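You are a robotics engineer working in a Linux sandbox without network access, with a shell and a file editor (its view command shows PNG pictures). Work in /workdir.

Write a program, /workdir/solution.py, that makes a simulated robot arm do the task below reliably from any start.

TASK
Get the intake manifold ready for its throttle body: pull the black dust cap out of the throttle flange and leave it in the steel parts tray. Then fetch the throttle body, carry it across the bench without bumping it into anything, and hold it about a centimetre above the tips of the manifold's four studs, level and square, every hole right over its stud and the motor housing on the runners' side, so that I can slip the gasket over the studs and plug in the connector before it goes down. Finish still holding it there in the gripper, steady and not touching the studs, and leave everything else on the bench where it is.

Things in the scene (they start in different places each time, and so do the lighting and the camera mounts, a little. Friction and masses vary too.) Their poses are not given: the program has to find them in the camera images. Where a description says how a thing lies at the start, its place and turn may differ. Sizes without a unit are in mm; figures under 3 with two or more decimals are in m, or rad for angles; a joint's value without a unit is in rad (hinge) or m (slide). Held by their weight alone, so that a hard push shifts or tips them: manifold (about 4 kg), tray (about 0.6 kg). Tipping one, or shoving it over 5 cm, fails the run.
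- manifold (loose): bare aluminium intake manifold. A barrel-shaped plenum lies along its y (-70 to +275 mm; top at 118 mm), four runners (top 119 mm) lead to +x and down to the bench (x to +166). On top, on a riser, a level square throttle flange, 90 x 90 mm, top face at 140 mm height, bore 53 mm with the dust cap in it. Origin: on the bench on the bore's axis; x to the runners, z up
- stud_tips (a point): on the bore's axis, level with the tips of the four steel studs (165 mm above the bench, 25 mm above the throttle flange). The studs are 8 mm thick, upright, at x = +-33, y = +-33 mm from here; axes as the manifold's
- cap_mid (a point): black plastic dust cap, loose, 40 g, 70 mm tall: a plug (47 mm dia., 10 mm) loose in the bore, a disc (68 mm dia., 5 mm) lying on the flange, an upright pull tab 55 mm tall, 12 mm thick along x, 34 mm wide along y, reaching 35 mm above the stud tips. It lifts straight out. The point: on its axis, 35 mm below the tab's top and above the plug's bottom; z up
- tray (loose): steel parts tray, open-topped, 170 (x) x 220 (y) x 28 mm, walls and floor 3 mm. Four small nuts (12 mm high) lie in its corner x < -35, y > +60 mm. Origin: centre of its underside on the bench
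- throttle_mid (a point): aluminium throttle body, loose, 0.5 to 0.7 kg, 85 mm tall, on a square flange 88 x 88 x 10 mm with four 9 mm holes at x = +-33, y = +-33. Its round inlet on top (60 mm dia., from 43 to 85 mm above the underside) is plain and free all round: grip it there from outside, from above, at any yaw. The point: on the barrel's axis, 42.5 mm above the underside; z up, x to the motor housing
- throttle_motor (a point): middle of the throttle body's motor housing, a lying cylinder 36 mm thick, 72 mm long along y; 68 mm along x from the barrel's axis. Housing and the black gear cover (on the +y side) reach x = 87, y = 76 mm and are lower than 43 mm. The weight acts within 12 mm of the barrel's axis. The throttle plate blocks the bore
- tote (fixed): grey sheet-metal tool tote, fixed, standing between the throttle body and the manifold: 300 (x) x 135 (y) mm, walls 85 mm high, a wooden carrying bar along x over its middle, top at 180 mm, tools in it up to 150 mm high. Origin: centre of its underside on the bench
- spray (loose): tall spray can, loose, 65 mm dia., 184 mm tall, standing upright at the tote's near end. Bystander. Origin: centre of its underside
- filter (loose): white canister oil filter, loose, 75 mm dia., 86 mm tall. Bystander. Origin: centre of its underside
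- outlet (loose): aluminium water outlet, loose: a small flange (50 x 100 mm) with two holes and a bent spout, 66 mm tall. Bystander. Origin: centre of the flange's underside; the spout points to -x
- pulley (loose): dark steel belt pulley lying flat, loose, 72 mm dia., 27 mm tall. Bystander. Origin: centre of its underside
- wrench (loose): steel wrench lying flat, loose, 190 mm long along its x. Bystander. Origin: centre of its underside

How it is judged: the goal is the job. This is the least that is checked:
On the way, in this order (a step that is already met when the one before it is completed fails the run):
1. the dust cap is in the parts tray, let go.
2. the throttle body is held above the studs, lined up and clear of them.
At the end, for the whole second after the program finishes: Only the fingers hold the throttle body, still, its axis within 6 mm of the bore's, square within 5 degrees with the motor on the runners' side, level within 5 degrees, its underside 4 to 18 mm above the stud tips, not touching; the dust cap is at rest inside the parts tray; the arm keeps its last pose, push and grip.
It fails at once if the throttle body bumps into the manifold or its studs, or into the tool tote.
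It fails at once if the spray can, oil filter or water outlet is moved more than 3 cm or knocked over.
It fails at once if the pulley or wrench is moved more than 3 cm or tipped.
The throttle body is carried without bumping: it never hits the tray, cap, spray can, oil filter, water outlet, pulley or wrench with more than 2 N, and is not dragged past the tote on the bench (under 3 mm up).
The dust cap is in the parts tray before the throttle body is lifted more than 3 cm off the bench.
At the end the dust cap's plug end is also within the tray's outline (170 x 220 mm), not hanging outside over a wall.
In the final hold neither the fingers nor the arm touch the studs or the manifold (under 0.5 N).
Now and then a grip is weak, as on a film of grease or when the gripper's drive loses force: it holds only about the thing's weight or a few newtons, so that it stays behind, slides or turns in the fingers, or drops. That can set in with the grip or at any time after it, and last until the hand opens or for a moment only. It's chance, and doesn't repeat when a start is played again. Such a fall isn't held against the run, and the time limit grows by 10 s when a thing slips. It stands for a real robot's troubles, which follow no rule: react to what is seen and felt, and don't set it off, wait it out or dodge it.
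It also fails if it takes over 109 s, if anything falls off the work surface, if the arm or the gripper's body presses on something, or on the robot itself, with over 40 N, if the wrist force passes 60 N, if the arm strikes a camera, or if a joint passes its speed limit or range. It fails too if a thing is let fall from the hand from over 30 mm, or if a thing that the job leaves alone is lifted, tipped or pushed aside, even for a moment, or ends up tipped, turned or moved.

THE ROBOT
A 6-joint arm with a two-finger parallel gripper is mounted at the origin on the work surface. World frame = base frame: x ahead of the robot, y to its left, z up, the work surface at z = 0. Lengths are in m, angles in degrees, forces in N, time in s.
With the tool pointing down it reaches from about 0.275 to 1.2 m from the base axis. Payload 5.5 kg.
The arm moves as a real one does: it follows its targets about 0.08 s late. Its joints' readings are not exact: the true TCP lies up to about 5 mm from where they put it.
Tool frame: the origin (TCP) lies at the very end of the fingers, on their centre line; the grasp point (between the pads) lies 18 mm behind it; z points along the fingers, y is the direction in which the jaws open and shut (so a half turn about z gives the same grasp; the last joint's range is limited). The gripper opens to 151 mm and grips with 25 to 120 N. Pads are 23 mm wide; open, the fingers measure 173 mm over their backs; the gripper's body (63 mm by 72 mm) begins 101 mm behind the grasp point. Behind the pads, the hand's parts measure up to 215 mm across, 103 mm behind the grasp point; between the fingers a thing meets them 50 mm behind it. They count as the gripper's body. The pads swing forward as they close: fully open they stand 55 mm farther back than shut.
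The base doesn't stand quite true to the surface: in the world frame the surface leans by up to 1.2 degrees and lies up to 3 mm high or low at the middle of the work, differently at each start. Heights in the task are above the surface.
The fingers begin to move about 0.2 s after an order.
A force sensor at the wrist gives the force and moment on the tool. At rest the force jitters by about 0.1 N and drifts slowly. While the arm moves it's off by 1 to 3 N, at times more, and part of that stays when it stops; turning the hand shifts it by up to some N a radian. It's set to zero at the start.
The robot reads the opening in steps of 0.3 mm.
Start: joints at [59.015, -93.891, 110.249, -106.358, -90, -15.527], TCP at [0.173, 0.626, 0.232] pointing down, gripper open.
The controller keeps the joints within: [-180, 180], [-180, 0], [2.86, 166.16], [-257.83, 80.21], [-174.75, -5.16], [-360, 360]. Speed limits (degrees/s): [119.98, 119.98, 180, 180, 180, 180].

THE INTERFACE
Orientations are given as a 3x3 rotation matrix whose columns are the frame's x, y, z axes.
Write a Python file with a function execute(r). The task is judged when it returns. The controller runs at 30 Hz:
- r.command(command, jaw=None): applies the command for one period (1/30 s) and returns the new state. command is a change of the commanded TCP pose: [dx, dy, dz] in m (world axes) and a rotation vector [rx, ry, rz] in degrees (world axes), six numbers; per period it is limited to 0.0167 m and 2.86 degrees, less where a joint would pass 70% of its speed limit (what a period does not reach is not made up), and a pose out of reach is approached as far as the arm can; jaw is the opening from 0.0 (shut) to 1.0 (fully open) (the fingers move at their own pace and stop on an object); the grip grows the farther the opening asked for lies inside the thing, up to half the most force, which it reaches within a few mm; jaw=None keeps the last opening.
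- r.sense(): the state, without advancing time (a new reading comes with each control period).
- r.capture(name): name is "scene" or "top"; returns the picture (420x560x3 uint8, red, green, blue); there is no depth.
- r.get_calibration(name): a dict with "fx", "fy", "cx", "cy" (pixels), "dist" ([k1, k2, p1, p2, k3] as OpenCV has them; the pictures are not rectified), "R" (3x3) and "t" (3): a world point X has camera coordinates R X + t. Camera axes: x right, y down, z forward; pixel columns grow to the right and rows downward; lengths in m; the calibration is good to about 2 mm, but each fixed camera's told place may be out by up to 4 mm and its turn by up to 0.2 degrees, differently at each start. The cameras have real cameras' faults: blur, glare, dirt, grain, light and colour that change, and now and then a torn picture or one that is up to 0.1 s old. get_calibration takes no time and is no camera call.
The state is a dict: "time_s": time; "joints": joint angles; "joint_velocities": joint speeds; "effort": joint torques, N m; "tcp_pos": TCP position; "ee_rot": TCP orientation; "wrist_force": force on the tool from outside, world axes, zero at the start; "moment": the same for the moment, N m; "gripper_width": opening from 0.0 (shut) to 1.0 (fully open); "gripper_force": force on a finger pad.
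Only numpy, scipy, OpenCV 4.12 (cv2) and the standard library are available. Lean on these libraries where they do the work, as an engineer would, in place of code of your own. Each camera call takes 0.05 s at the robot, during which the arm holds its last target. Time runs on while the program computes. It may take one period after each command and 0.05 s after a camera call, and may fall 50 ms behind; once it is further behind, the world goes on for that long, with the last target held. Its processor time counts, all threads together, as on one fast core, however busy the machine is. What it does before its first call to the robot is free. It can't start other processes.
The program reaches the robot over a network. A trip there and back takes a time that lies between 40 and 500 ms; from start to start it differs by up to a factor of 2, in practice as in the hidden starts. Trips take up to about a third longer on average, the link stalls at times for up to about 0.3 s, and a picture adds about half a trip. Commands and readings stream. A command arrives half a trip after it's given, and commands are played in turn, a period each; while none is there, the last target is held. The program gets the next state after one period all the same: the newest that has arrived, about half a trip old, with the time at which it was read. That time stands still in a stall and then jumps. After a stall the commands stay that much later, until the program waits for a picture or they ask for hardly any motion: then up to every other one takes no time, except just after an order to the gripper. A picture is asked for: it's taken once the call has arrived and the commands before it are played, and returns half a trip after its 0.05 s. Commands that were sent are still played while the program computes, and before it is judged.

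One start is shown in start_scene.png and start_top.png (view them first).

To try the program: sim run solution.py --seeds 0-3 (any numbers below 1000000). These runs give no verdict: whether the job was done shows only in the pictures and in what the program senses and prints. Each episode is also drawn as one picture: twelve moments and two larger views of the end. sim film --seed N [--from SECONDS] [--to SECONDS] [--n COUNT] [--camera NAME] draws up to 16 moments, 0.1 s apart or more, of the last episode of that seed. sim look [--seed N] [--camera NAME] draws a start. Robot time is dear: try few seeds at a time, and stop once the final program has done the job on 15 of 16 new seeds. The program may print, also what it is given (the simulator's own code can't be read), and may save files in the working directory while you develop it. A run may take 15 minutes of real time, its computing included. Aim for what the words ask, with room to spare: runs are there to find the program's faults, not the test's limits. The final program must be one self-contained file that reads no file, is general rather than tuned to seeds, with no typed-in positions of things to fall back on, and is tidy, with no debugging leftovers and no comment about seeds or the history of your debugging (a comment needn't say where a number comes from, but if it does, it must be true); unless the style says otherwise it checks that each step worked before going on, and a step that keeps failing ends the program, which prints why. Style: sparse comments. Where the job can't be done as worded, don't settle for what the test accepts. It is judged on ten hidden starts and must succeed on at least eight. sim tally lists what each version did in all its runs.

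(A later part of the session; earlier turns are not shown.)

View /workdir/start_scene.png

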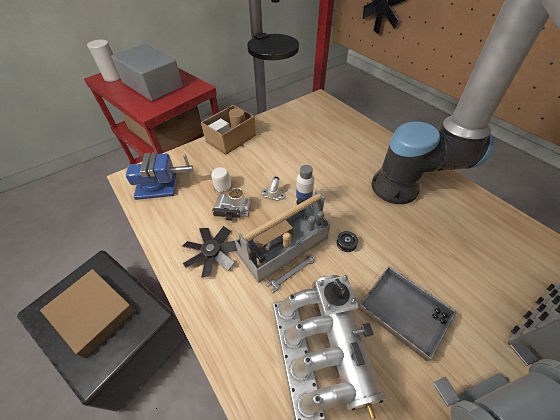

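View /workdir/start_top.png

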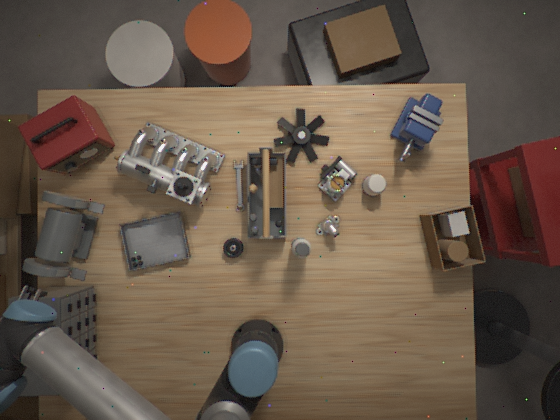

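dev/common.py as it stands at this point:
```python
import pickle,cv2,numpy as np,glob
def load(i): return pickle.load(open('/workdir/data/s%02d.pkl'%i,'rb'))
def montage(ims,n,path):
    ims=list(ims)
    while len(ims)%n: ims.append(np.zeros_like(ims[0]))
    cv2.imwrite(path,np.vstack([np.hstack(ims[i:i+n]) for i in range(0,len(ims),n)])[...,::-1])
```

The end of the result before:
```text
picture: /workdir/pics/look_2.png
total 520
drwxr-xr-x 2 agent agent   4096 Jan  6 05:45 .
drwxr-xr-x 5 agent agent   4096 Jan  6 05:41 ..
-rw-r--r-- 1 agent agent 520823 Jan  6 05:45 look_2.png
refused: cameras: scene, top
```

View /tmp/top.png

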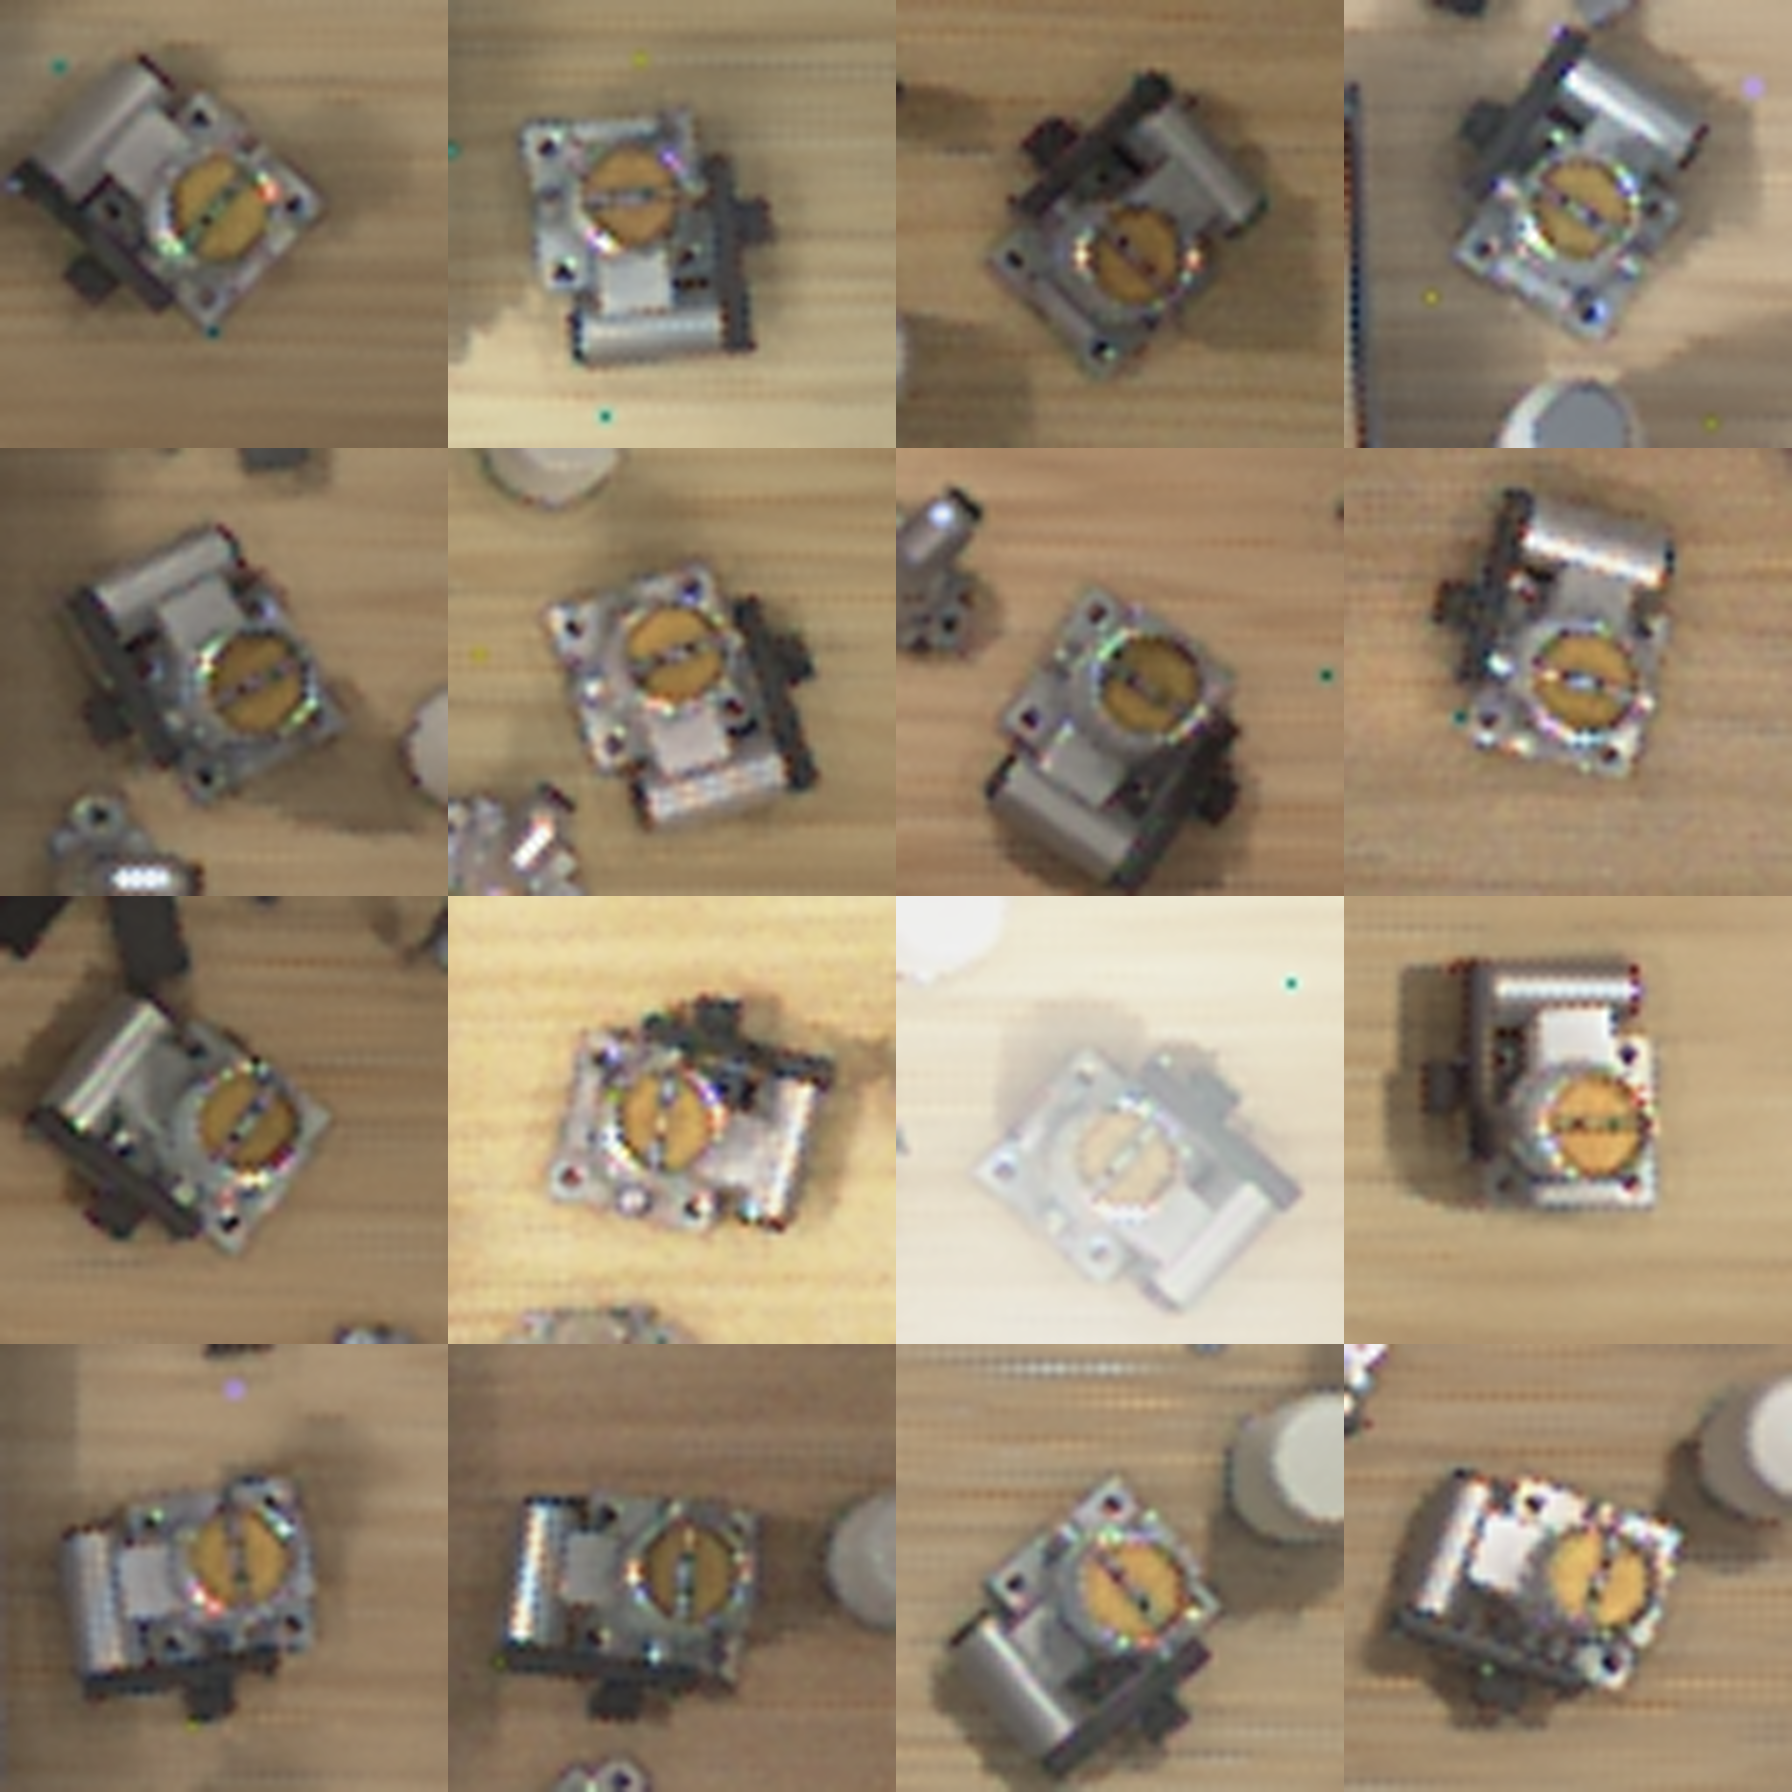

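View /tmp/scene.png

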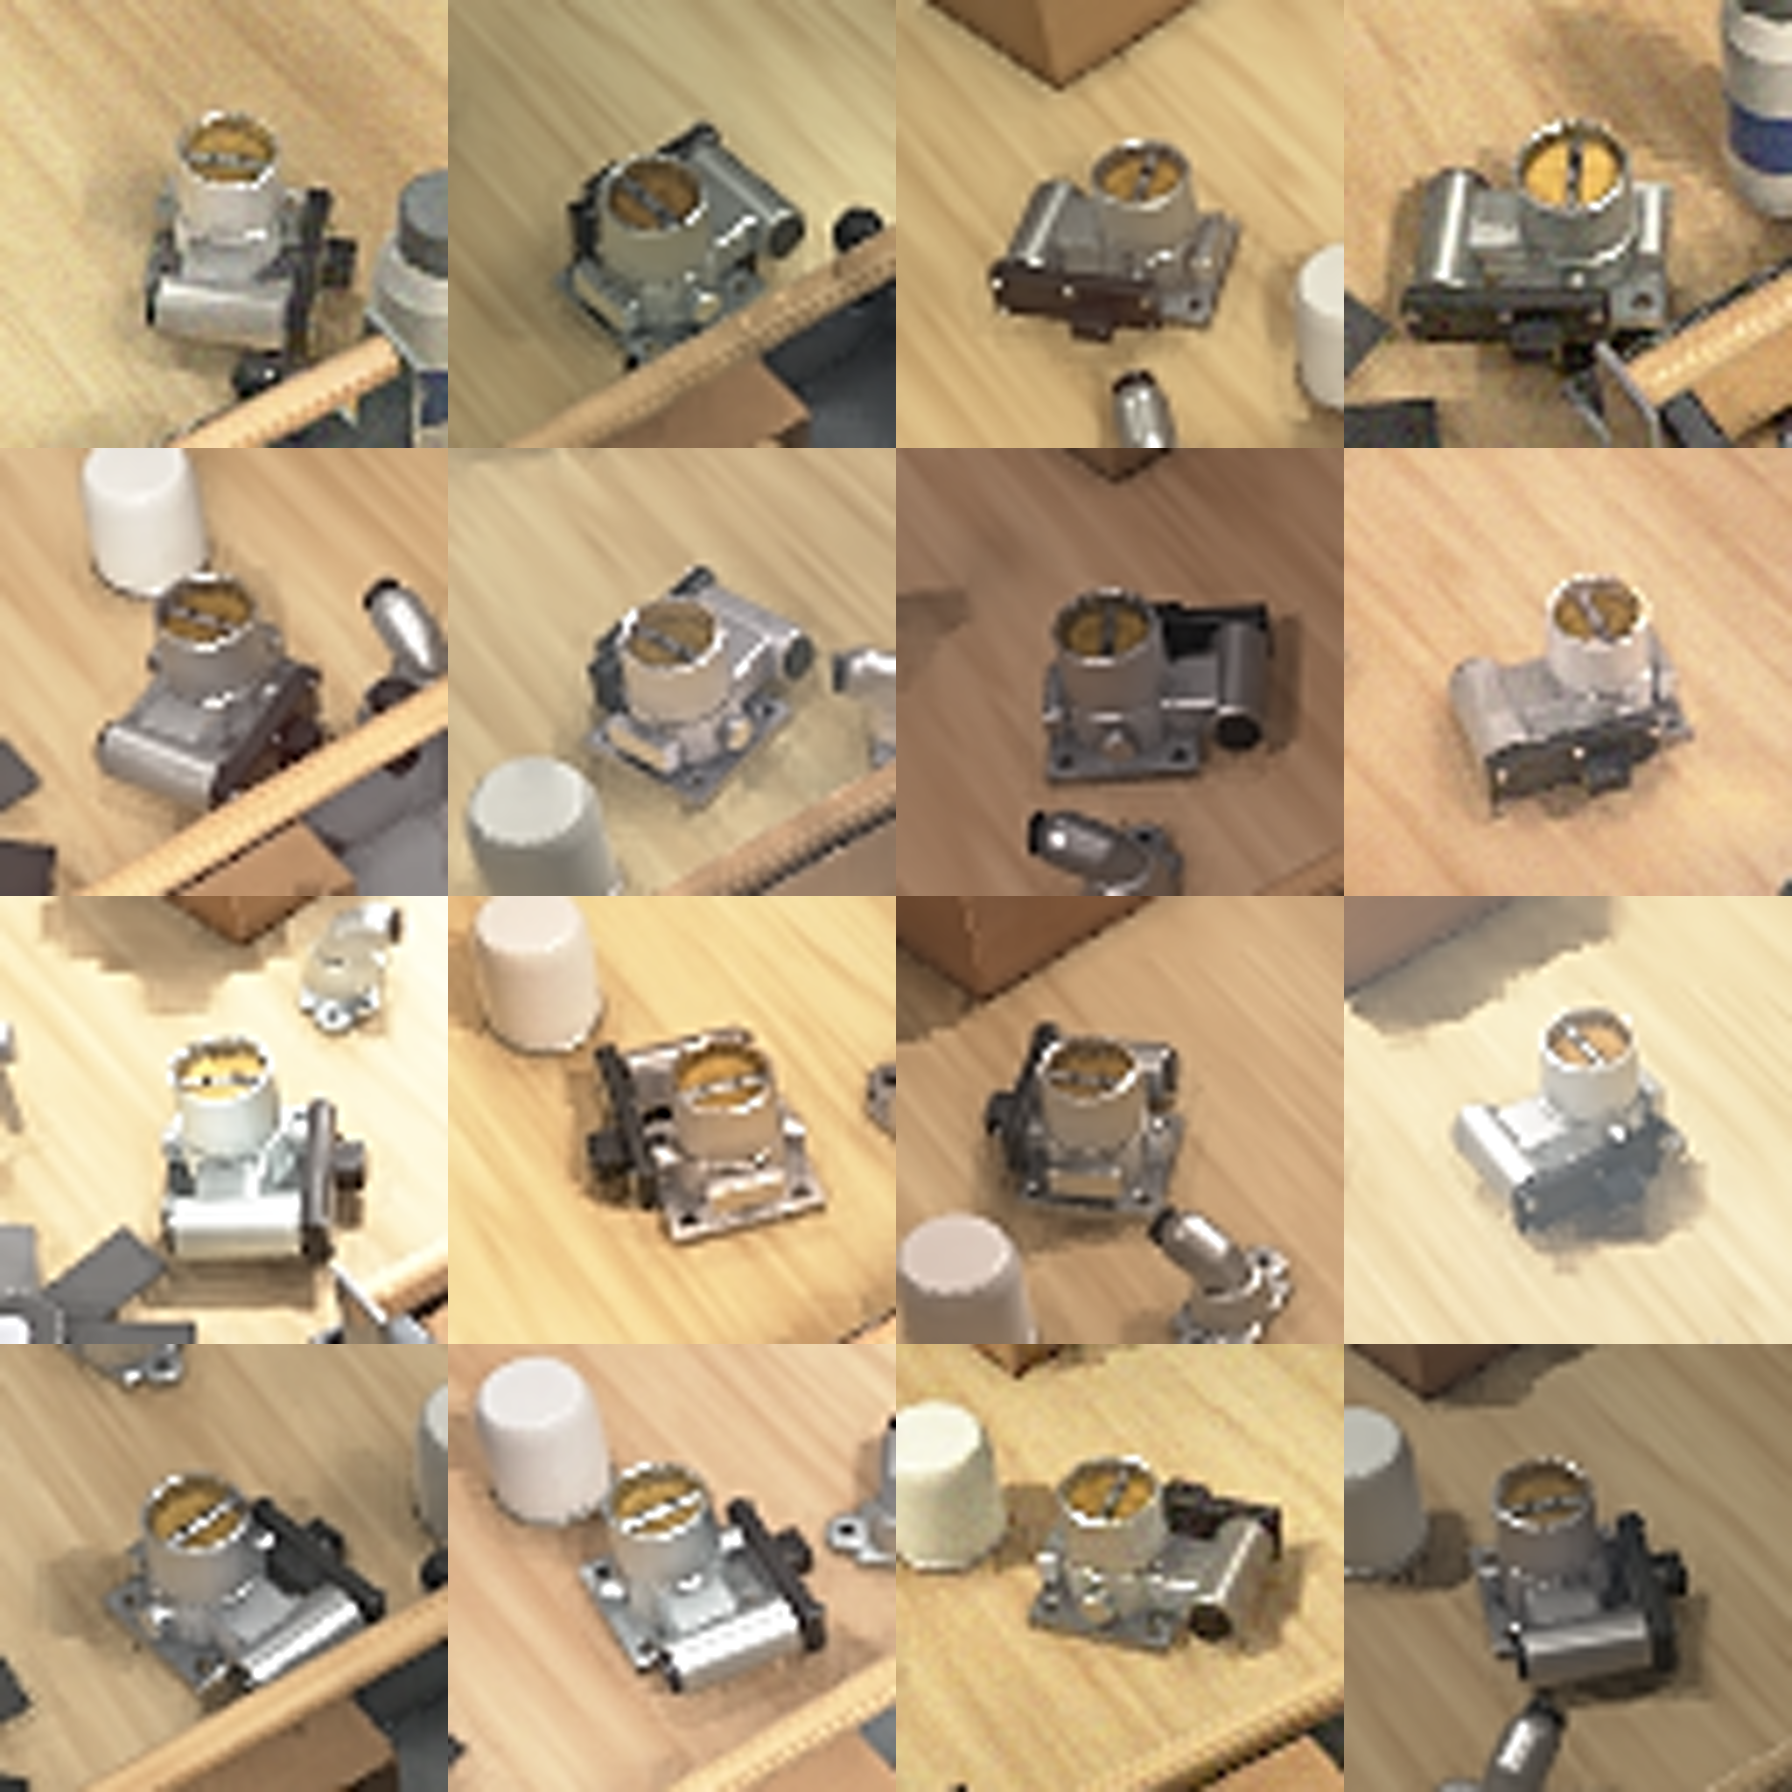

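```bash
cd /workdir; cat > dev/rect.py <<'E'
import sys; sys.path.insert(0,'/workdir/dev')
from common import *
def proj(c,P):
    return cv2.projectPoints(P.reshape(-1,3),cv2.Rodrigues(c['R'])[0],c['t'],np.array([[c['fx'],0,c['cx']],[0,c['fy'],c['cy']],[0,0,1]]),c['dist'])[0].reshape(*P.shape[:-1],2)
def back(c,uv,z):
    n=cv2.undistortPoints(np.array([[uv]],float),np.array([[c['fx'],0,c['cx']],[0,c['fy'],c['cy']],[0,0,1]]),c['dist'])[0,0]
    d=c['R'].T@[*n,1];o=-c['R'].T@c['t'];return o+d*(z-o[2])/d[2]
def rect(im,c,p,yaw,z,xr,yr,s=0.4,grid=True):
    xs=np.arange(xr[1],xr[0],-s);ys=np.arange(yr[1],yr[0],-s)
    X,Y=np.meshgrid(xs,ys,indexing='ij');C,S=np.cos(yaw),np.sin(yaw)
    P=np.stack([p[0]+(C*X-S*Y)/1e3,p[1]+(S*X+C*Y)/1e3,0*X+p[2]+z/1e3],-1)
    uv=proj(c,P).astype(np.float32)
    return cv2.remap(im,uv,None,cv2.INTER_CUBIC)
def grid(o,xr,yr,s,step=20):
    o=np.ascontiguousarray(np.clip(o,0,255).astype(np.uint8))
    for x in range(-400,400,step):
        for y in range(-400,400,step):
            cv2.circle(o,(int((yr[1]-y)/s),int((xr[1]-x)/s)),2 if x%100 or y%100 else 4,(255,0,0),-1)
        cv2.putText(o,str(x),(0,int((xr[1]-x)/s)),0,.45,(0,255,255))
        cv2.putText(o,str(x),(int((yr[1]-x)/s)-10,12),0,.45,(0,255,255))
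    return o
if __name__=='__main__':
    d=load(14);c=d['cal']['top'];im=np.mean(d['top'],0).astype(np.uint8)
    p=back(c,(1322*2240/2212%560,1424*2240/2212%420),.145);p[2]=0;print(p)
    xr,yr=(-100,200),(-110,320)
    o=[grid(rect(im,c,p,-.03,z,xr,yr),xr,yr,.4) for z in(10,100)]
    c=d['cal']['scene'];im=np.mean(d['scene'],0).astype(np.uint8)
    o+=[grid(rect(im,c,p,-.03,z,xr,yr),xr,yr,.4) for z in(10,100)]
    montage(o,2,'/tmp/a.png')
E
python3 dev/rect.py
```

View /tmp/a.png

```text
[0.5744269  0.11715355 0.        ]
```

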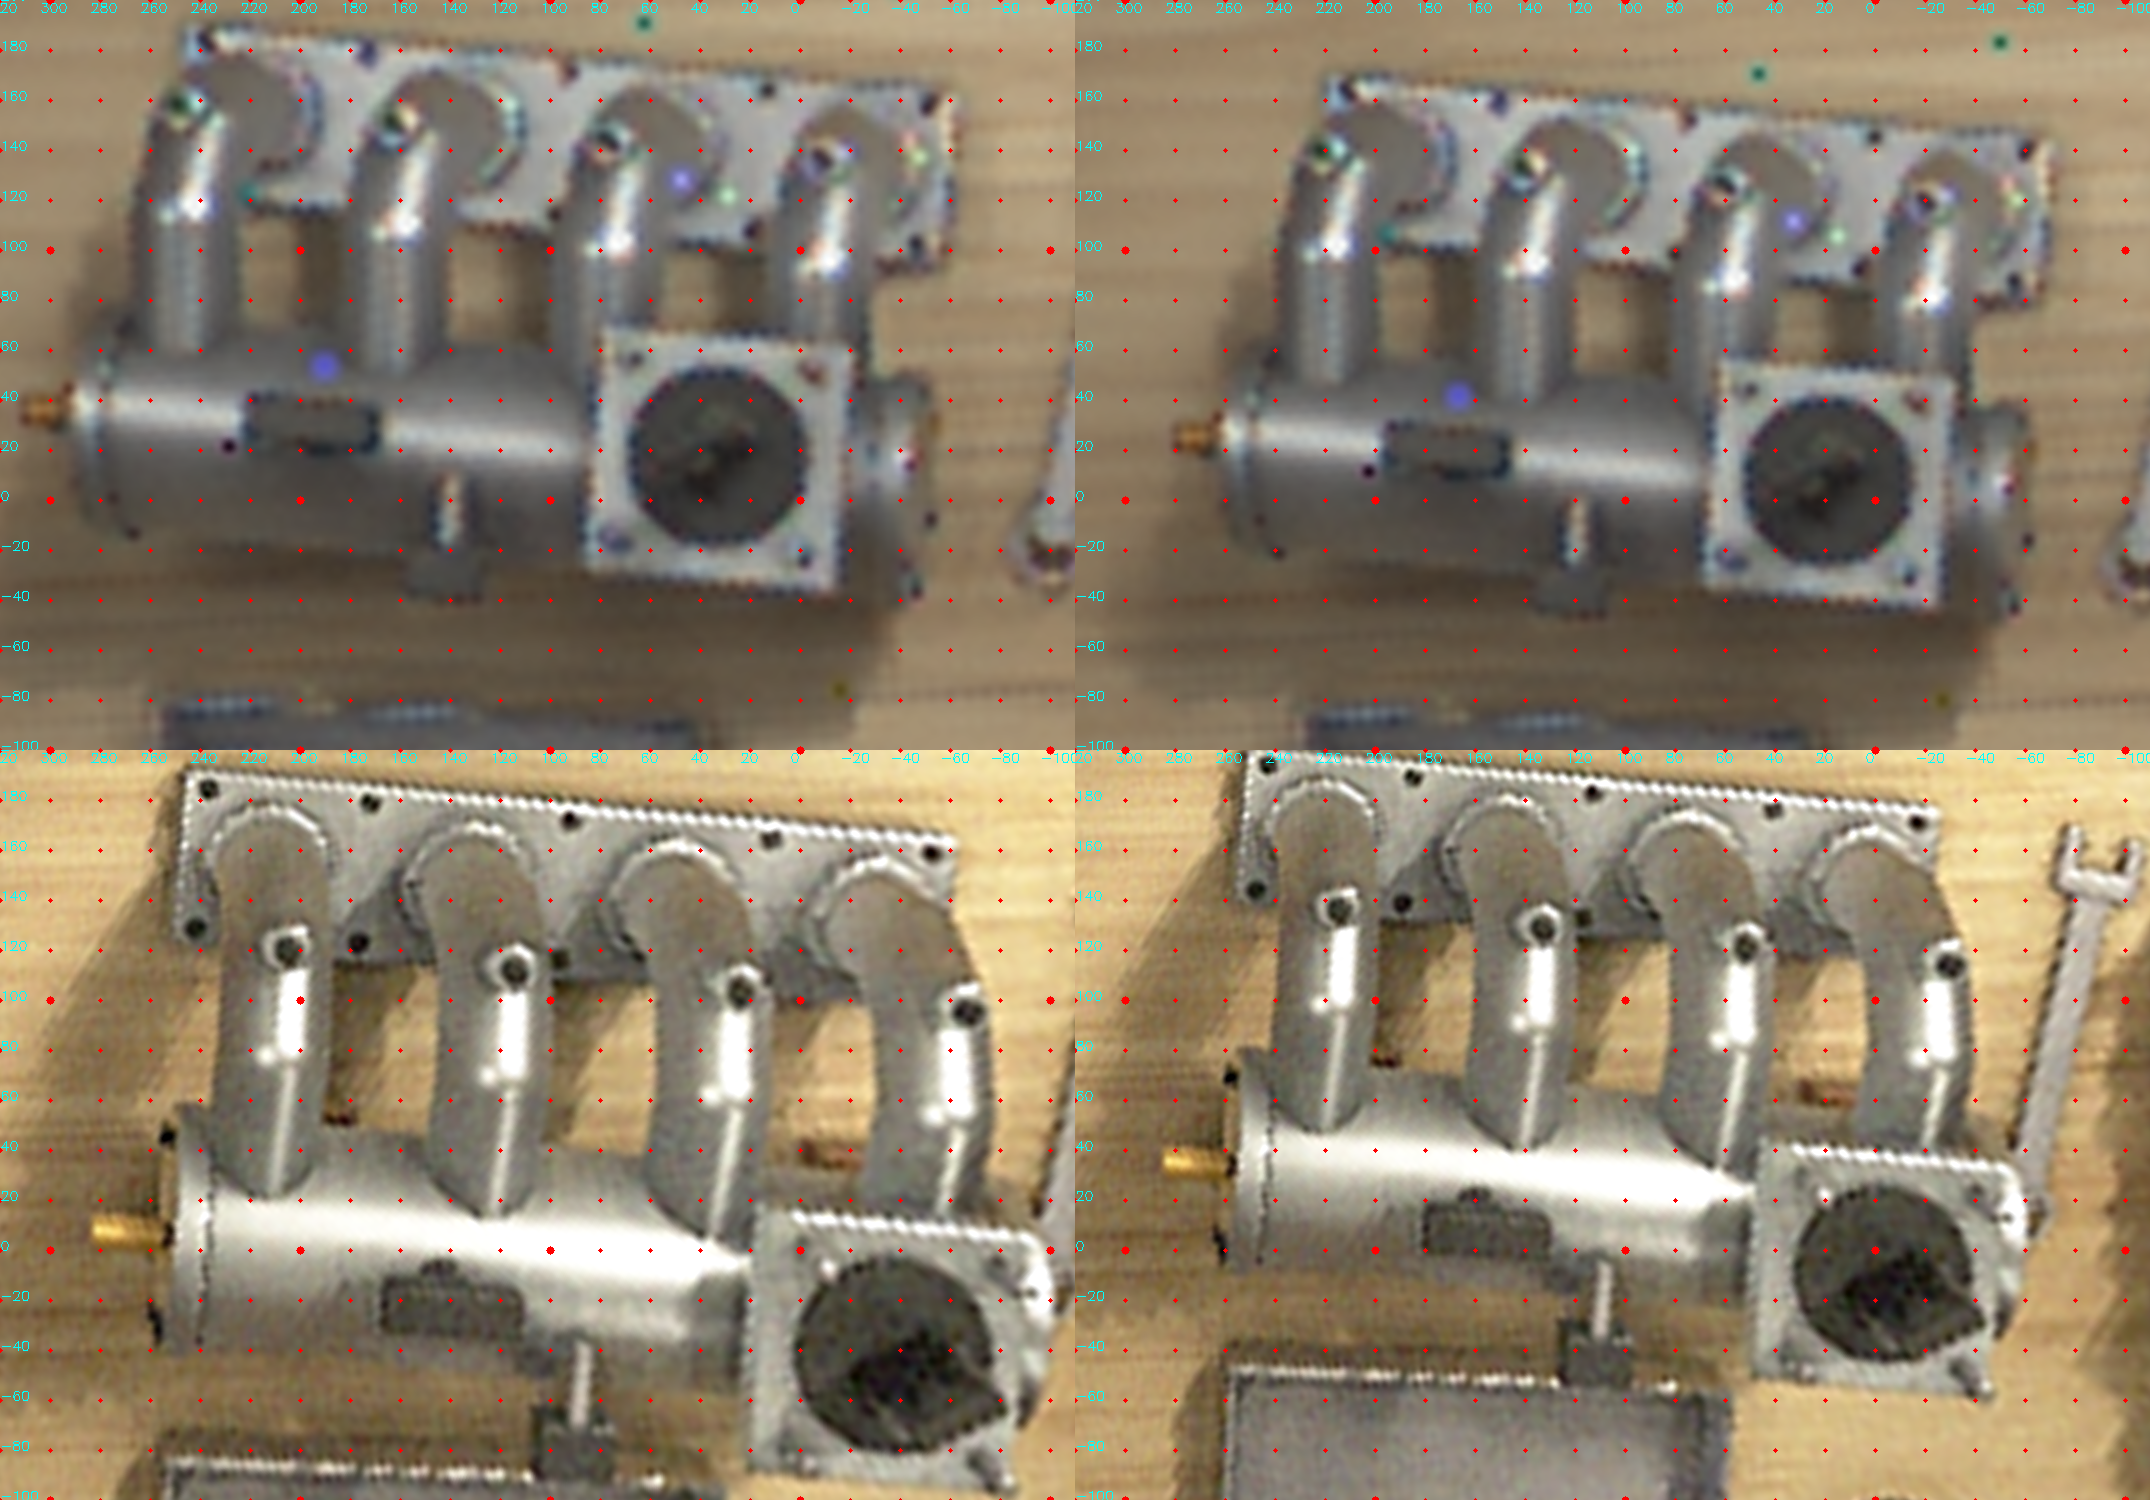

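```bash
cd /workdir; cat > dev/vis.py <<'E'
import cv2
import numpy as np
from scipy.optimize import differential_evolution
from scipy.spatial.transform import Rotation

cv2.setNumThreads(1)
MM = 1e-3
UP = np.array([0.0, 0.0, 1.0])

# ---------------------------------------------------------------- geometry

def pose(xyz=(0, 0, 0), yaw=0.0, rot=None):
    T = np.eye(4)
    T[:3, :3] = Rotation.from_rotvec(UP * yaw).as_matrix() if rot is None else rot
    T[:3, 3] = xyz
    return T


def apply(T, points):
    return points @ T[:3, :3].T + T[:3, 3]


def yaw_of(T):
    return np.arctan2(T[1, 0], T[0, 0])


def wrap(angle, period=2 * np.pi):
    return (angle + period / 2) % period - period / 2


def unit(v):
    return v / (np.linalg.norm(v, axis=-1, keepdims=True) + 1e-12)


def nudged(T, step):
    """T after a step (shift, rotation vector) in its own frame."""
    return T @ pose(step[:3], rot=Rotation.from_rotvec(step[3:]).as_matrix())


# ---------------------------------------------------------------- shape models (mm)

# Materials as (brightness, yellowness).
WOOD, ALU, STEEL, BLACK = (0.6, 1.0), (0.6, 0.0), (0.35, 0.0), (0.0, 0.0)
BRASS, WHITE = (0.55, 1.8), (0.9, 0.2)


def box(x, y, z, material):
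    span = np.array([x, y, z]) * MM
    return False, span.mean(1), np.diag(np.ptp(span, axis=1) / 2), material


def rod(a, b, radius, material):
    a, b = np.array(a) * MM, np.array(b) * MM
    u = unit(np.cross(b - a, (0.3, 0.5, 0.8)))
    v = np.cross(unit(b - a), u)
    return True, (a + b) / 2, np.stack([u * radius * MM, v * radius * MM, (b - a) / 2], 1), material


def post(x, y, z, radius, material):
    return rod((x, y, z[0]), (x, y, z[1]), radius, material)


class Model:
    """Boxes and cylinders, each a unit solid mapped by a centre and three half axes."""

    def __init__(self, parts):
        self.round, self.centre, self.axes, self.material = map(np.array, zip(*parts))
        self.inverse = np.linalg.inv(self.axes)

    def cast(self, origin, rays):
        """Distance to, and material of, the first solid along each ray (wood if none)."""
        o = np.einsum("sij,sj->is", self.inverse, origin - self.centre)[..., None]
        d = (self.inverse @ rays.T).transpose(1, 0, 2) + 1e-12
        t0, t1 = (-1 - o) / d, (1 - o) / d
        near, far = np.minimum(t0, t1), np.maximum(t0, t1)
        k = self.round
        a = d[0, k] ** 2 + d[1, k] ** 2
        mid = -(o[0, k] * d[0, k] + o[1, k] * d[1, k]) / a
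        square = mid ** 2 - (o[0, k] ** 2 + o[1, k] ** 2 - 1) / a
        half = np.sign(square) * np.sqrt(abs(square))
        near[:2, k], far[:2, k] = mid - half, mid + half
        near, far = near.max(0), far.min(0)
        near[near >= far] = np.inf
        depth = near.min(0)
        return depth, np.where(np.isfinite(depth)[:, None], self.material[near.argmin(0)], WOOD)

    def outline(self, eye, spacing):
        """Points and tangents on all edges and silhouettes."""
        points, tangents = [], []
        for is_round, centre, axes, inverse in zip(self.round, self.centre, self.axes, self.inverse):
            size = np.linalg.norm(axes, axis=0)
            if is_round:
                n = max(6, int(2 * np.pi * size[0] / spacing))
                angle = np.arange(n) * 2 * np.pi / n
                ring = np.stack([np.cos(angle), np.sin(angle), 0 * angle], 1)
                for end in (-UP, UP):
                    points.append(centre + (ring + end) @ axes.T)
                    tangents.append(ring[:, [1, 0, 2]] * (-1, 1, 0) @ axes.T)
                e = inverse @ (eye - centre)
                side = unit(np.array([-e[1], e[0], 0.0]))
                lines = [(side, 2), (-side, 2)]
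            else:
                lines = [(np.roll((0.0, i, j), k), k) for k in range(3) for i in (-1, 1) for j in (-1, 1)]
            for middle, k in lines:
                n = int(2 * size[k] / spacing)
                along = (np.arange(n) + 0.5) * 2 / max(n, 1) - 1
                points.append(centre + axes @ middle + np.outer(along, axes[:, k]))
                tangents.append(np.tile(axes[:, k], (n, 1)))
        return np.vstack(points), unit(np.vstack(tangents))

    def visible_edges(self, eye, spacing):
        """Edge points seen from the eye, their sideways normals and the material step across them."""
        points, tangents = self.outline(eye, spacing)
        distance = np.linalg.norm(points - eye, axis=1)
        normals = unit(np.cross(tangents, points - eye))
        (d0, m0), (d1, m1) = (self.cast(eye, unit(points + s * 0.3 * MM * normals - eye)) for s in (-1, 1))
        seen = abs(np.minimum(d0, d1) - distance) < 5 * MM
        return points[seen], normals[seen], (m1 - m0)[seen]

    def plan_view(self, half, pixel):
        """Material picture from straight above; rows run along x, columns along y."""
        line = np.arange(-2 * half, 2 * half + 1) * pixel / 2
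        ground = np.stack(np.meshgrid(line, line, [0.0], indexing="ij"), -1).reshape(-1, 3)
        picture = self.cast(100 * UP, unit(ground - 100 * UP))[1].reshape(len(line), -1, 2)
        return cv2.GaussianBlur(picture.astype(np.float32), (0, 0), 1.5)[::2, ::2]

#MODELS
CORNERS = [(33 * i, 33 * j) for i in (-1, 1) for j in (-1, 1)]
CAP_PARTS = [post(0, 0, (0, 10), 23.5, BLACK), post(0, 0, (10, 15), 34, BLACK),
             box((-6, 6), (-17, 17), (15, 70), BLACK)]
def manifold(px0=96,px1=166,py0=-62,py1=250,pz=12,pr=45,ry=-25,rp=79,rr=19,rz=100,rx=80,rx2=118,rz2=80,rx3=131,ly0=135,ly1=190,lx=10,ey0=-60,ey1=235,er=52,ft=130):
  return Model(
    [box((-45, 45), (-45, 45), (ft, 140), ALU), post(0, 0, (140, 145), 34, BLACK),
     box((-6, 6), (-17, 17), (145, 200), BLACK), post(0,0,(100,130),34,ALU),
     rod((0, ey0, 118-pr), (0, ey1, 118-pr), pr, ALU), box((px0, px1), (py0, py1), (0, pz), ALU),
     rod((0, ey0-8, 118-pr), (0, ey0, 118-pr), er, ALU),rod((0, ey1, 118-pr), (0, ey1+8, 118-pr), er, ALU),
     box((-lx, lx), (ly0, ly1), (116, 120), BLACK)]
    + [post(x, y, (140, 165), 4, STEEL) for x, y in CORNERS]
    + [rod((a[0], y, a[1]), (b[0], y, b[1]), rr, ALU) for y in ry+rp*np.arange(4)
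       for a, b in (((20, rz), (rx, rz)), ((rx, rz), (rx2, rz2)), ((rx2, rz2), (rx3, 45)), ((rx3, 45), (rx3, 12)))])
def throttle(mz=23,my0=-34,my1=38,gx0=-18,gx1=87,gy0=42,gy1=55,gz0=5,gz1=42,cx0=12,cx1=34,cz0=14,cz1=32,by=18,bz=36,br=33,pr=25,et=4,er=16,sx=-40,sz=20,sr=7,sy=24,pz=85.3):
  return Model(
    [box((-44, 44), (-44, 44), (0, 10), ALU), post(0, 0, (10, 43), br, ALU), post(0, 0, (43, 85), 30, ALU),
     post(0, 0, (84, pz), pr, BRASS), box((-3,3),(-pr,pr),(85,pz+.3),STEEL), box((28, 56), (-by, by), (10, bz), ALU),
     rod((68, my0, mz), (68, my1+6, mz), 18, ALU), rod((68, my0-et, mz), (68, my0, mz), er, BLACK),
     box((gx0, gx1), (gy0, gy1), (gz0, gz1), BLACK), box((cx0, cx1), (gy1, 76), (cz0, cz1), BLACK),
     rod((sx,-sy,sz),(sx,sy,sz),sr,ALU)]
    + [post(x, y, (9, 10.3), 4.5, BLACK) for x, y in CORNERS])
MANIFOLD=manifold();THROTTLE=throttle()
CAP = Model(CAP_PARTS)
TRAY = Model(
    [box((-85, 85), (-110, 110), (0, 3), STEEL)]
    + [box((x - 1.5, x + 1.5), (-110, 110), (3, 28), STEEL) for x in (-83.5, 83.5)]
    + [box((-85, 85), (y - 1.5, y + 1.5), (3, 28), STEEL) for y in (-108.5, 108.5)])
TOTE = Model(
    [box((-150, 150), (-67.5, 67.5), (0, 85), (0.2, 0.0)), rod((-150, 0, 169), (150, 0, 169), 11, WOOD), box((-50,125),(-62,-15),(85,86),(.45,1))])
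SPRAY = Model([post(0, 0, (0, 150), 32.5, WHITE), post(0, 0, (150, 184), 23, STEEL)])
FILTER = Model([post(0, 0, (0, 86), 37.5, WHITE)])
#END

# ---------------------------------------------------------------- vision

class View:
    """One camera's picture as log brightness and yellowness, with its calibration."""

    def __init__(self, calibration, frames):
        c = calibration
        self.K = np.array([[c["fx"], 0, c["cx"]], [0, c["fy"], c["cy"]], [0, 0, 1]])
        self.dist, self.R, self.t = (np.asarray(c[k], float) for k in ("dist", "R", "t"))
        self.eye = -self.R.T @ self.t
        self.rgb = rgb = np.median(frames, axis=0).astype(np.float32) + 12
        light = np.log(rgb @ np.float32([0.3, 0.5, 0.2]))
        yellow = 2 * np.log(rgb[..., 0] / rgb[..., 2])
        self.picture = np.dstack([light, cv2.GaussianBlur(yellow, (0, 0), 0.7)])

    def project(self, points):
        p = points @ self.R.T + self.t
        x, y = p[..., 0] / p[..., 2], p[..., 1] / p[..., 2]
        k1, k2, p1, p2, k3 = self.dist
        r2 = x * x + y * y
        gain = 1 + r2 * (k1 + r2 * (k2 + r2 * k3)) + 2 * (p1 * y + p2 * x)
        return np.stack([x * gain + p2 * r2, y * gain + p1 * r2], -1) * self.K.diagonal()[:2] + self.K[:2, 2]

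    def sample(self, pixels):
        return cv2.remap(self.picture, pixels.astype(np.float32), None, cv2.INTER_CUBIC,
                         borderMode=cv2.BORDER_REPLICATE)


class Edges:
    """How well a model's edges fit a view, tabulated for small steps away from a pose."""
    STEP = 0.25

    def __init__(self, view, model, T, reach, spacing=6 * MM, hidden_by=None):
        eye = apply(np.linalg.inv(T), view.eye)
        points, normals, contrast = model.visible_edges(eye, spacing)
        pixels = view.project(apply(T, points))
        keep = np.all((pixels > 2) & (pixels < np.array(view.picture.shape[1::-1]) - 3), axis=1)
        if hidden_by is not None:
            other, T_other = hidden_by
            eye = apply(np.linalg.inv(T_other), view.eye)
            rays = apply(np.linalg.inv(T_other) @ T, points) - eye
            keep &= other.cast(eye, unit(rays))[0] > np.linalg.norm(rays, axis=1)
        points, normals, contrast, pixels = points[keep], normals[keep], contrast[keep], pixels[keep]
        across = unit(view.project(apply(T, points + 0.1 * MM * normals)) - pixels)
        along = across[:, ::-1] * (-1, 1)
        self.jacobian = np.stack([((view.project(apply(nudged(T, step), points)) - pixels) * across).sum(1)
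                                  for step in 1e-4 * np.eye(6)], 1) / 1e-4
        self.middle = int(reach / self.STEP)
        offsets = np.arange(-self.middle - 3, self.middle + 4) * self.STEP
        line = pixels[:, None] + offsets[:, None] * across[:, None]
        profile = np.mean([view.sample(line + s * along[:, None]) for s in (-0.8, 0, 0.8)], axis=0)
        slope = profile[:, 6:] - profile[:, :-6]
        slope /= abs(slope) + np.maximum(2.5 * abs(slope).mean((0, 1)), 0.03)
        self.table = ((slope * (contrast * (2.0, 0.6))[:, None]).sum(2)
                      + abs(slope[..., 0]) * np.clip(0.4 - abs(contrast[:, :1]) + 0.3 * abs(contrast[:, 1:]), 0, 1))
        self.table -= self.table.mean(1, keepdims=True)
        self.points, self.pixels, self.contrast = points, pixels, contrast

    def score(self, steps):
        at = np.clip(self.jacobian @ steps / self.STEP + self.middle, 0, 2 * self.middle - 1e-6)
        i, rows = at.astype(int), np.arange(len(at))[:, None]
        return (self.table[rows, i] * (1 + i - at) + self.table[rows, i + 1] * (at - i)).mean(0)


def best_step(score, limits, effort):
    result = differential_evolution(lambda x: -score(x), [(-v, v) for v in limits], popsize=effort, maxiter=25,
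                                    tol=0.003, mutation=(0.4, 0.9), recombination=0.9, x0=np.zeros(len(limits)),
                                    vectorized=True, updating="deferred", polish=False, rng=0)
    return result.x, -result.fun


def fit(view, model, T, limits, rounds=(1.0, 0.35), **options):
    """Refine a pose within limits on its six step components; returns it and its edge score."""
    free = np.flatnonzero(limits)
    basis = np.eye(6)[:, free]
    for scale in rounds:
        edges = Edges(view, model, T, 8, **options)
        step, score = best_step(lambda x: edges.score(basis @ x), scale * np.array(limits)[free], 15)
        T = nudged(T, basis @ step)
    return T, score


class Finder:
    """Searches the whole bench for a model at any yaw, by correlation with its plan view."""
    PIXEL = 5 * MM
    X, Y = np.arange(0.05, 1.05, PIXEL), np.arange(-0.75, 0.75, PIXEL)

    def __init__(self, model, radius, height, yaws, margin=4):
        self.model, self.height, self.yaws = model, height, yaws
        half = int(radius / self.PIXEL)
        plan = model.plan_view(half, self.PIXEL) - np.float32(WOOD)
        solid = (abs(plan).sum(2) > 0.2).astype(np.uint8)
        window = cv2.dilate(solid, cv2.getStructuringElement(cv2.MORPH_ELLIPSE, (2 * margin + 1,) * 2))
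        self.kernels = []
        for yaw in yaws:
            turn = cv2.getRotationMatrix2D((half, half), np.degrees(yaw), 1)
            p, w = (cv2.warpAffine(a, turn, window.shape) for a in (plan, window.astype(np.float32)))
            p = (p - np.average(p, axis=(0, 1), weights=w)) * w[..., None]
            self.kernels.append((p / np.sqrt((p ** 2).sum((0, 1)) * w.sum()), w / w.sum()))

    def candidates(self, view, count):
        ground = np.stack(np.meshgrid(self.X, self.Y, [self.height], indexing="ij"), -1)[:, :, 0]
        plan = cv2.GaussianBlur(view.sample(view.project(ground)), (0, 0), 0.7)
        scores = []
        for kernel, window in self.kernels:
            mean = cv2.filter2D(plan, -1, window)
            spread = np.sqrt(np.maximum(cv2.filter2D(plan ** 2, -1, window) - mean ** 2, 0) + 0.04 ** 2)
            scores.append(sum(cv2.filter2D(plan[..., k], -1, kernel[..., k]) / spread[..., k] for k in (0, 1)) / 2)
        scores, found = np.array(scores), []
        for _ in range(count):
            k, i, j = np.unravel_index(scores.argmax(), scores.shape)
            found.append((pose((self.X[i], self.Y[j], 0), self.yaws[k]), scores[k, i, j]))
            scores[abs(wrap(self.yaws - self.yaws[k])) < 0.5, max(i - 6, 0):i + 7, max(j - 6, 0):j + 7] = -1
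        return found
E
cat > dev/t1.py <<'E'
import sys,time; sys.path.insert(0,'/workdir/dev')
from common import *
from vis import *
def overlay(v,model,T,half=32,z=.04,sc=7,**k):
    e=Edges(v,model,T,2,spacing=.003,**k);c=v.project(apply(T,np.array([0,0,z]) if np.isscalar(z) else np.array(z))).round().astype(int)
    im=cv2.getRectSubPix((v.rgb-12).astype(np.uint8),(2*half+1,)*2,tuple(map(float,c)))
    im=cv2.resize(im,None,fx=sc,fy=sc,interpolation=cv2.INTER_CUBIC)
    for p in (e.pixels-c+half+.5)*sc-.5: cv2.circle(im,tuple(p.round().astype(int)),1,(255,0,0),-1)
    return im
if __name__=='__main__':
  F=dict(man=Finder(MANIFOLD,.33,.10,np.radians(np.arange(0,360,8))),tb=Finder(THROTTLE,.13,.04,np.radians(np.arange(0,360,12))),tray=Finder(TRAY,.17,.02,np.radians(np.arange(0,180,10))),
   tote=Finder(TOTE,.19,.1,np.radians(np.arange(0,360,10))),spray=Finder(SPRAY,.06,.165,np.zeros(1)),filt=Finder(FILTER,.06,.07,np.zeros(1)))
  res={}
  for n,f in F.items():
    o=[];o2=[]
    for i in range(16):
        d=load(i);V={k:View(d['cal'][k],d[k][:3]) for k in('top','scene')}
        t0=time.process_time();C=f.candidates(V['top'],3);t1=time.process_time()
        R=[fit(V['top'],f.model,T,[.016,.016,0,0,0,.16 if len(f.yaws)>1 else 0]) for T,s in C];t2=time.process_time()
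        R2=[fit(V['scene'],f.model,T,[.016,.016,0,0,0,.1 if len(f.yaws)>1 else 0]) for T,s in R]
        k=np.argmax([a[1]+b[1]+c[1] for a,b,c in zip(C,R,R2)]);T=R[k][0];T2=R2[k][0];res[n,i]=T,T2
        print(n,i,k,np.round([c[1] for c in C],2),np.round([c[1] for c in R],2),np.round([c[1] for c in R2],2),T[:2,3].round(3),np.degrees(yaw_of(T)).round(1),'d',((T2-T)[:2,3]*1e3).round(1),np.degrees(wrap(yaw_of(T2)-yaw_of(T))).round(1),'%.2f %.2f'%(t1-t0,t2-t1))
        a=dict(man=dict(half=75,sc=3,z=(.06,.09,.05)),tray=dict(half=55,sc=4),tote=dict(half=55,sc=4)).get(n,{})
        o.append(overlay(V['top'],f.model,T,**a));o2.append(overlay(V['scene'],f.model,T2,**a))
    montage(o,4,'/tmp/%s_top.png'%n);montage(o2,4,'/tmp/%s_scene.png'%n)
  pickle.dump(res,open('/tmp/res.pkl','wb'))
E
export OPENBLAS_NUM_THREADS=1; python3 dev/t1.py
```

```text
man 0 0 [0.55 0.42 0.42] [0.16 0.04 0.04] [0.13 0.04 0.02] [0.641 0.245] -31.6 d [-10.1  -5.4] 1.0 0.85 0.14
man 1 0 [0.56 0.4  0.39] [0.13 0.02 0.05] [0.14 0.03 0.04] [0.542 0.223] -4.3 d [ 5.5 -7. ] 1.2 0.79 0.15
man 2 0 [0.57 0.49 0.43] [0.15 0.04 0.04] [0.14 0.02 0.05] [0.63  0.179] -29.3 d [-8.4  3.4] 0.5 0.80 0.17
man 3 1 [0.46 0.44 0.42] [0.04 0.14 0.03] [0.02 0.11 0.02] [0.582 0.271] -24.5 d [-0.4 -4.4] 2.0 0.85 0.17
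man 4 0 [0.53 0.46 0.38] [0.13 0.05 0.03] [0.14 0.02 0.02] [0.618 0.102] -15.6 d [-1.1  3.4] 0.8 0.79 0.16
man 5 0 [0.68 0.46 0.46] [0.15 0.05 0.03] [0.17 0.05 0.04] [0.598 0.168] -29.0 d [-3.5 -1.6] 0.4 0.77 0.15
man 6 0 [0.6  0.43 0.4 ] [0.16 0.04 0.02] [0.13 0.03 0.03] [0.609 0.175] -25.1 d [-8.3  0.9] -0.2 0.75 0.15
man 7 0 [0.7  0.48 0.47] [0.15 0.04 0.05] [0.15 0.04 0.01] [0.57  0.268] -20.7 d [3.4 1.4] 0.8 0.77 0.16
Traceback (most recent call last):
  File "/workdir/dev/t1.py", line 20, in <module>
    R2=[fit(V['scene'],f.model,T,[.016,.016,0,0,0,.1 if len(f.yaws)>1 else 0]) for T,s in R]
        ~~~^^^^^^^^^^^^^^^^^^^^^^^^^^^^^^^^^^^^^^^^^^^^^^^^^^^^^^^^^^^^^^^^^^^
  File "/workdir/dev/vis.py", line 237, in fit
    edges = Edges(view, model, T, 8, **options)
  File "/workdir/dev/vis.py", line 211, in __init__
    profile = np.mean([view.sample(line + s * along[:, None]) for s in (-0.8, 0, 0.8)], axis=0)
                       ~~~~~~~~~~~^^^^^^^^^^^^^^^^^^^^^^^^^^^
  File "/workdir/dev/vis.py", line 185, in sample
    return cv2.remap(self.picture, pixels.astype(np.float32), None, cv2.INTER_CUBIC,
           ~~~~~~~~~^^^^^^^^^^^^^^^^^^^^^^^^^^^^^^^^^^^^^^^^^^^^^^^^^^^^^^^^^^^^^^^^
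cv2.error: OpenCV(4.12.0) /io/opencv/modules/imgproc/src/imgwarp.cpp:1703: error: (-215:Assertion failed) !_map1.empty() in function 'remap'
```

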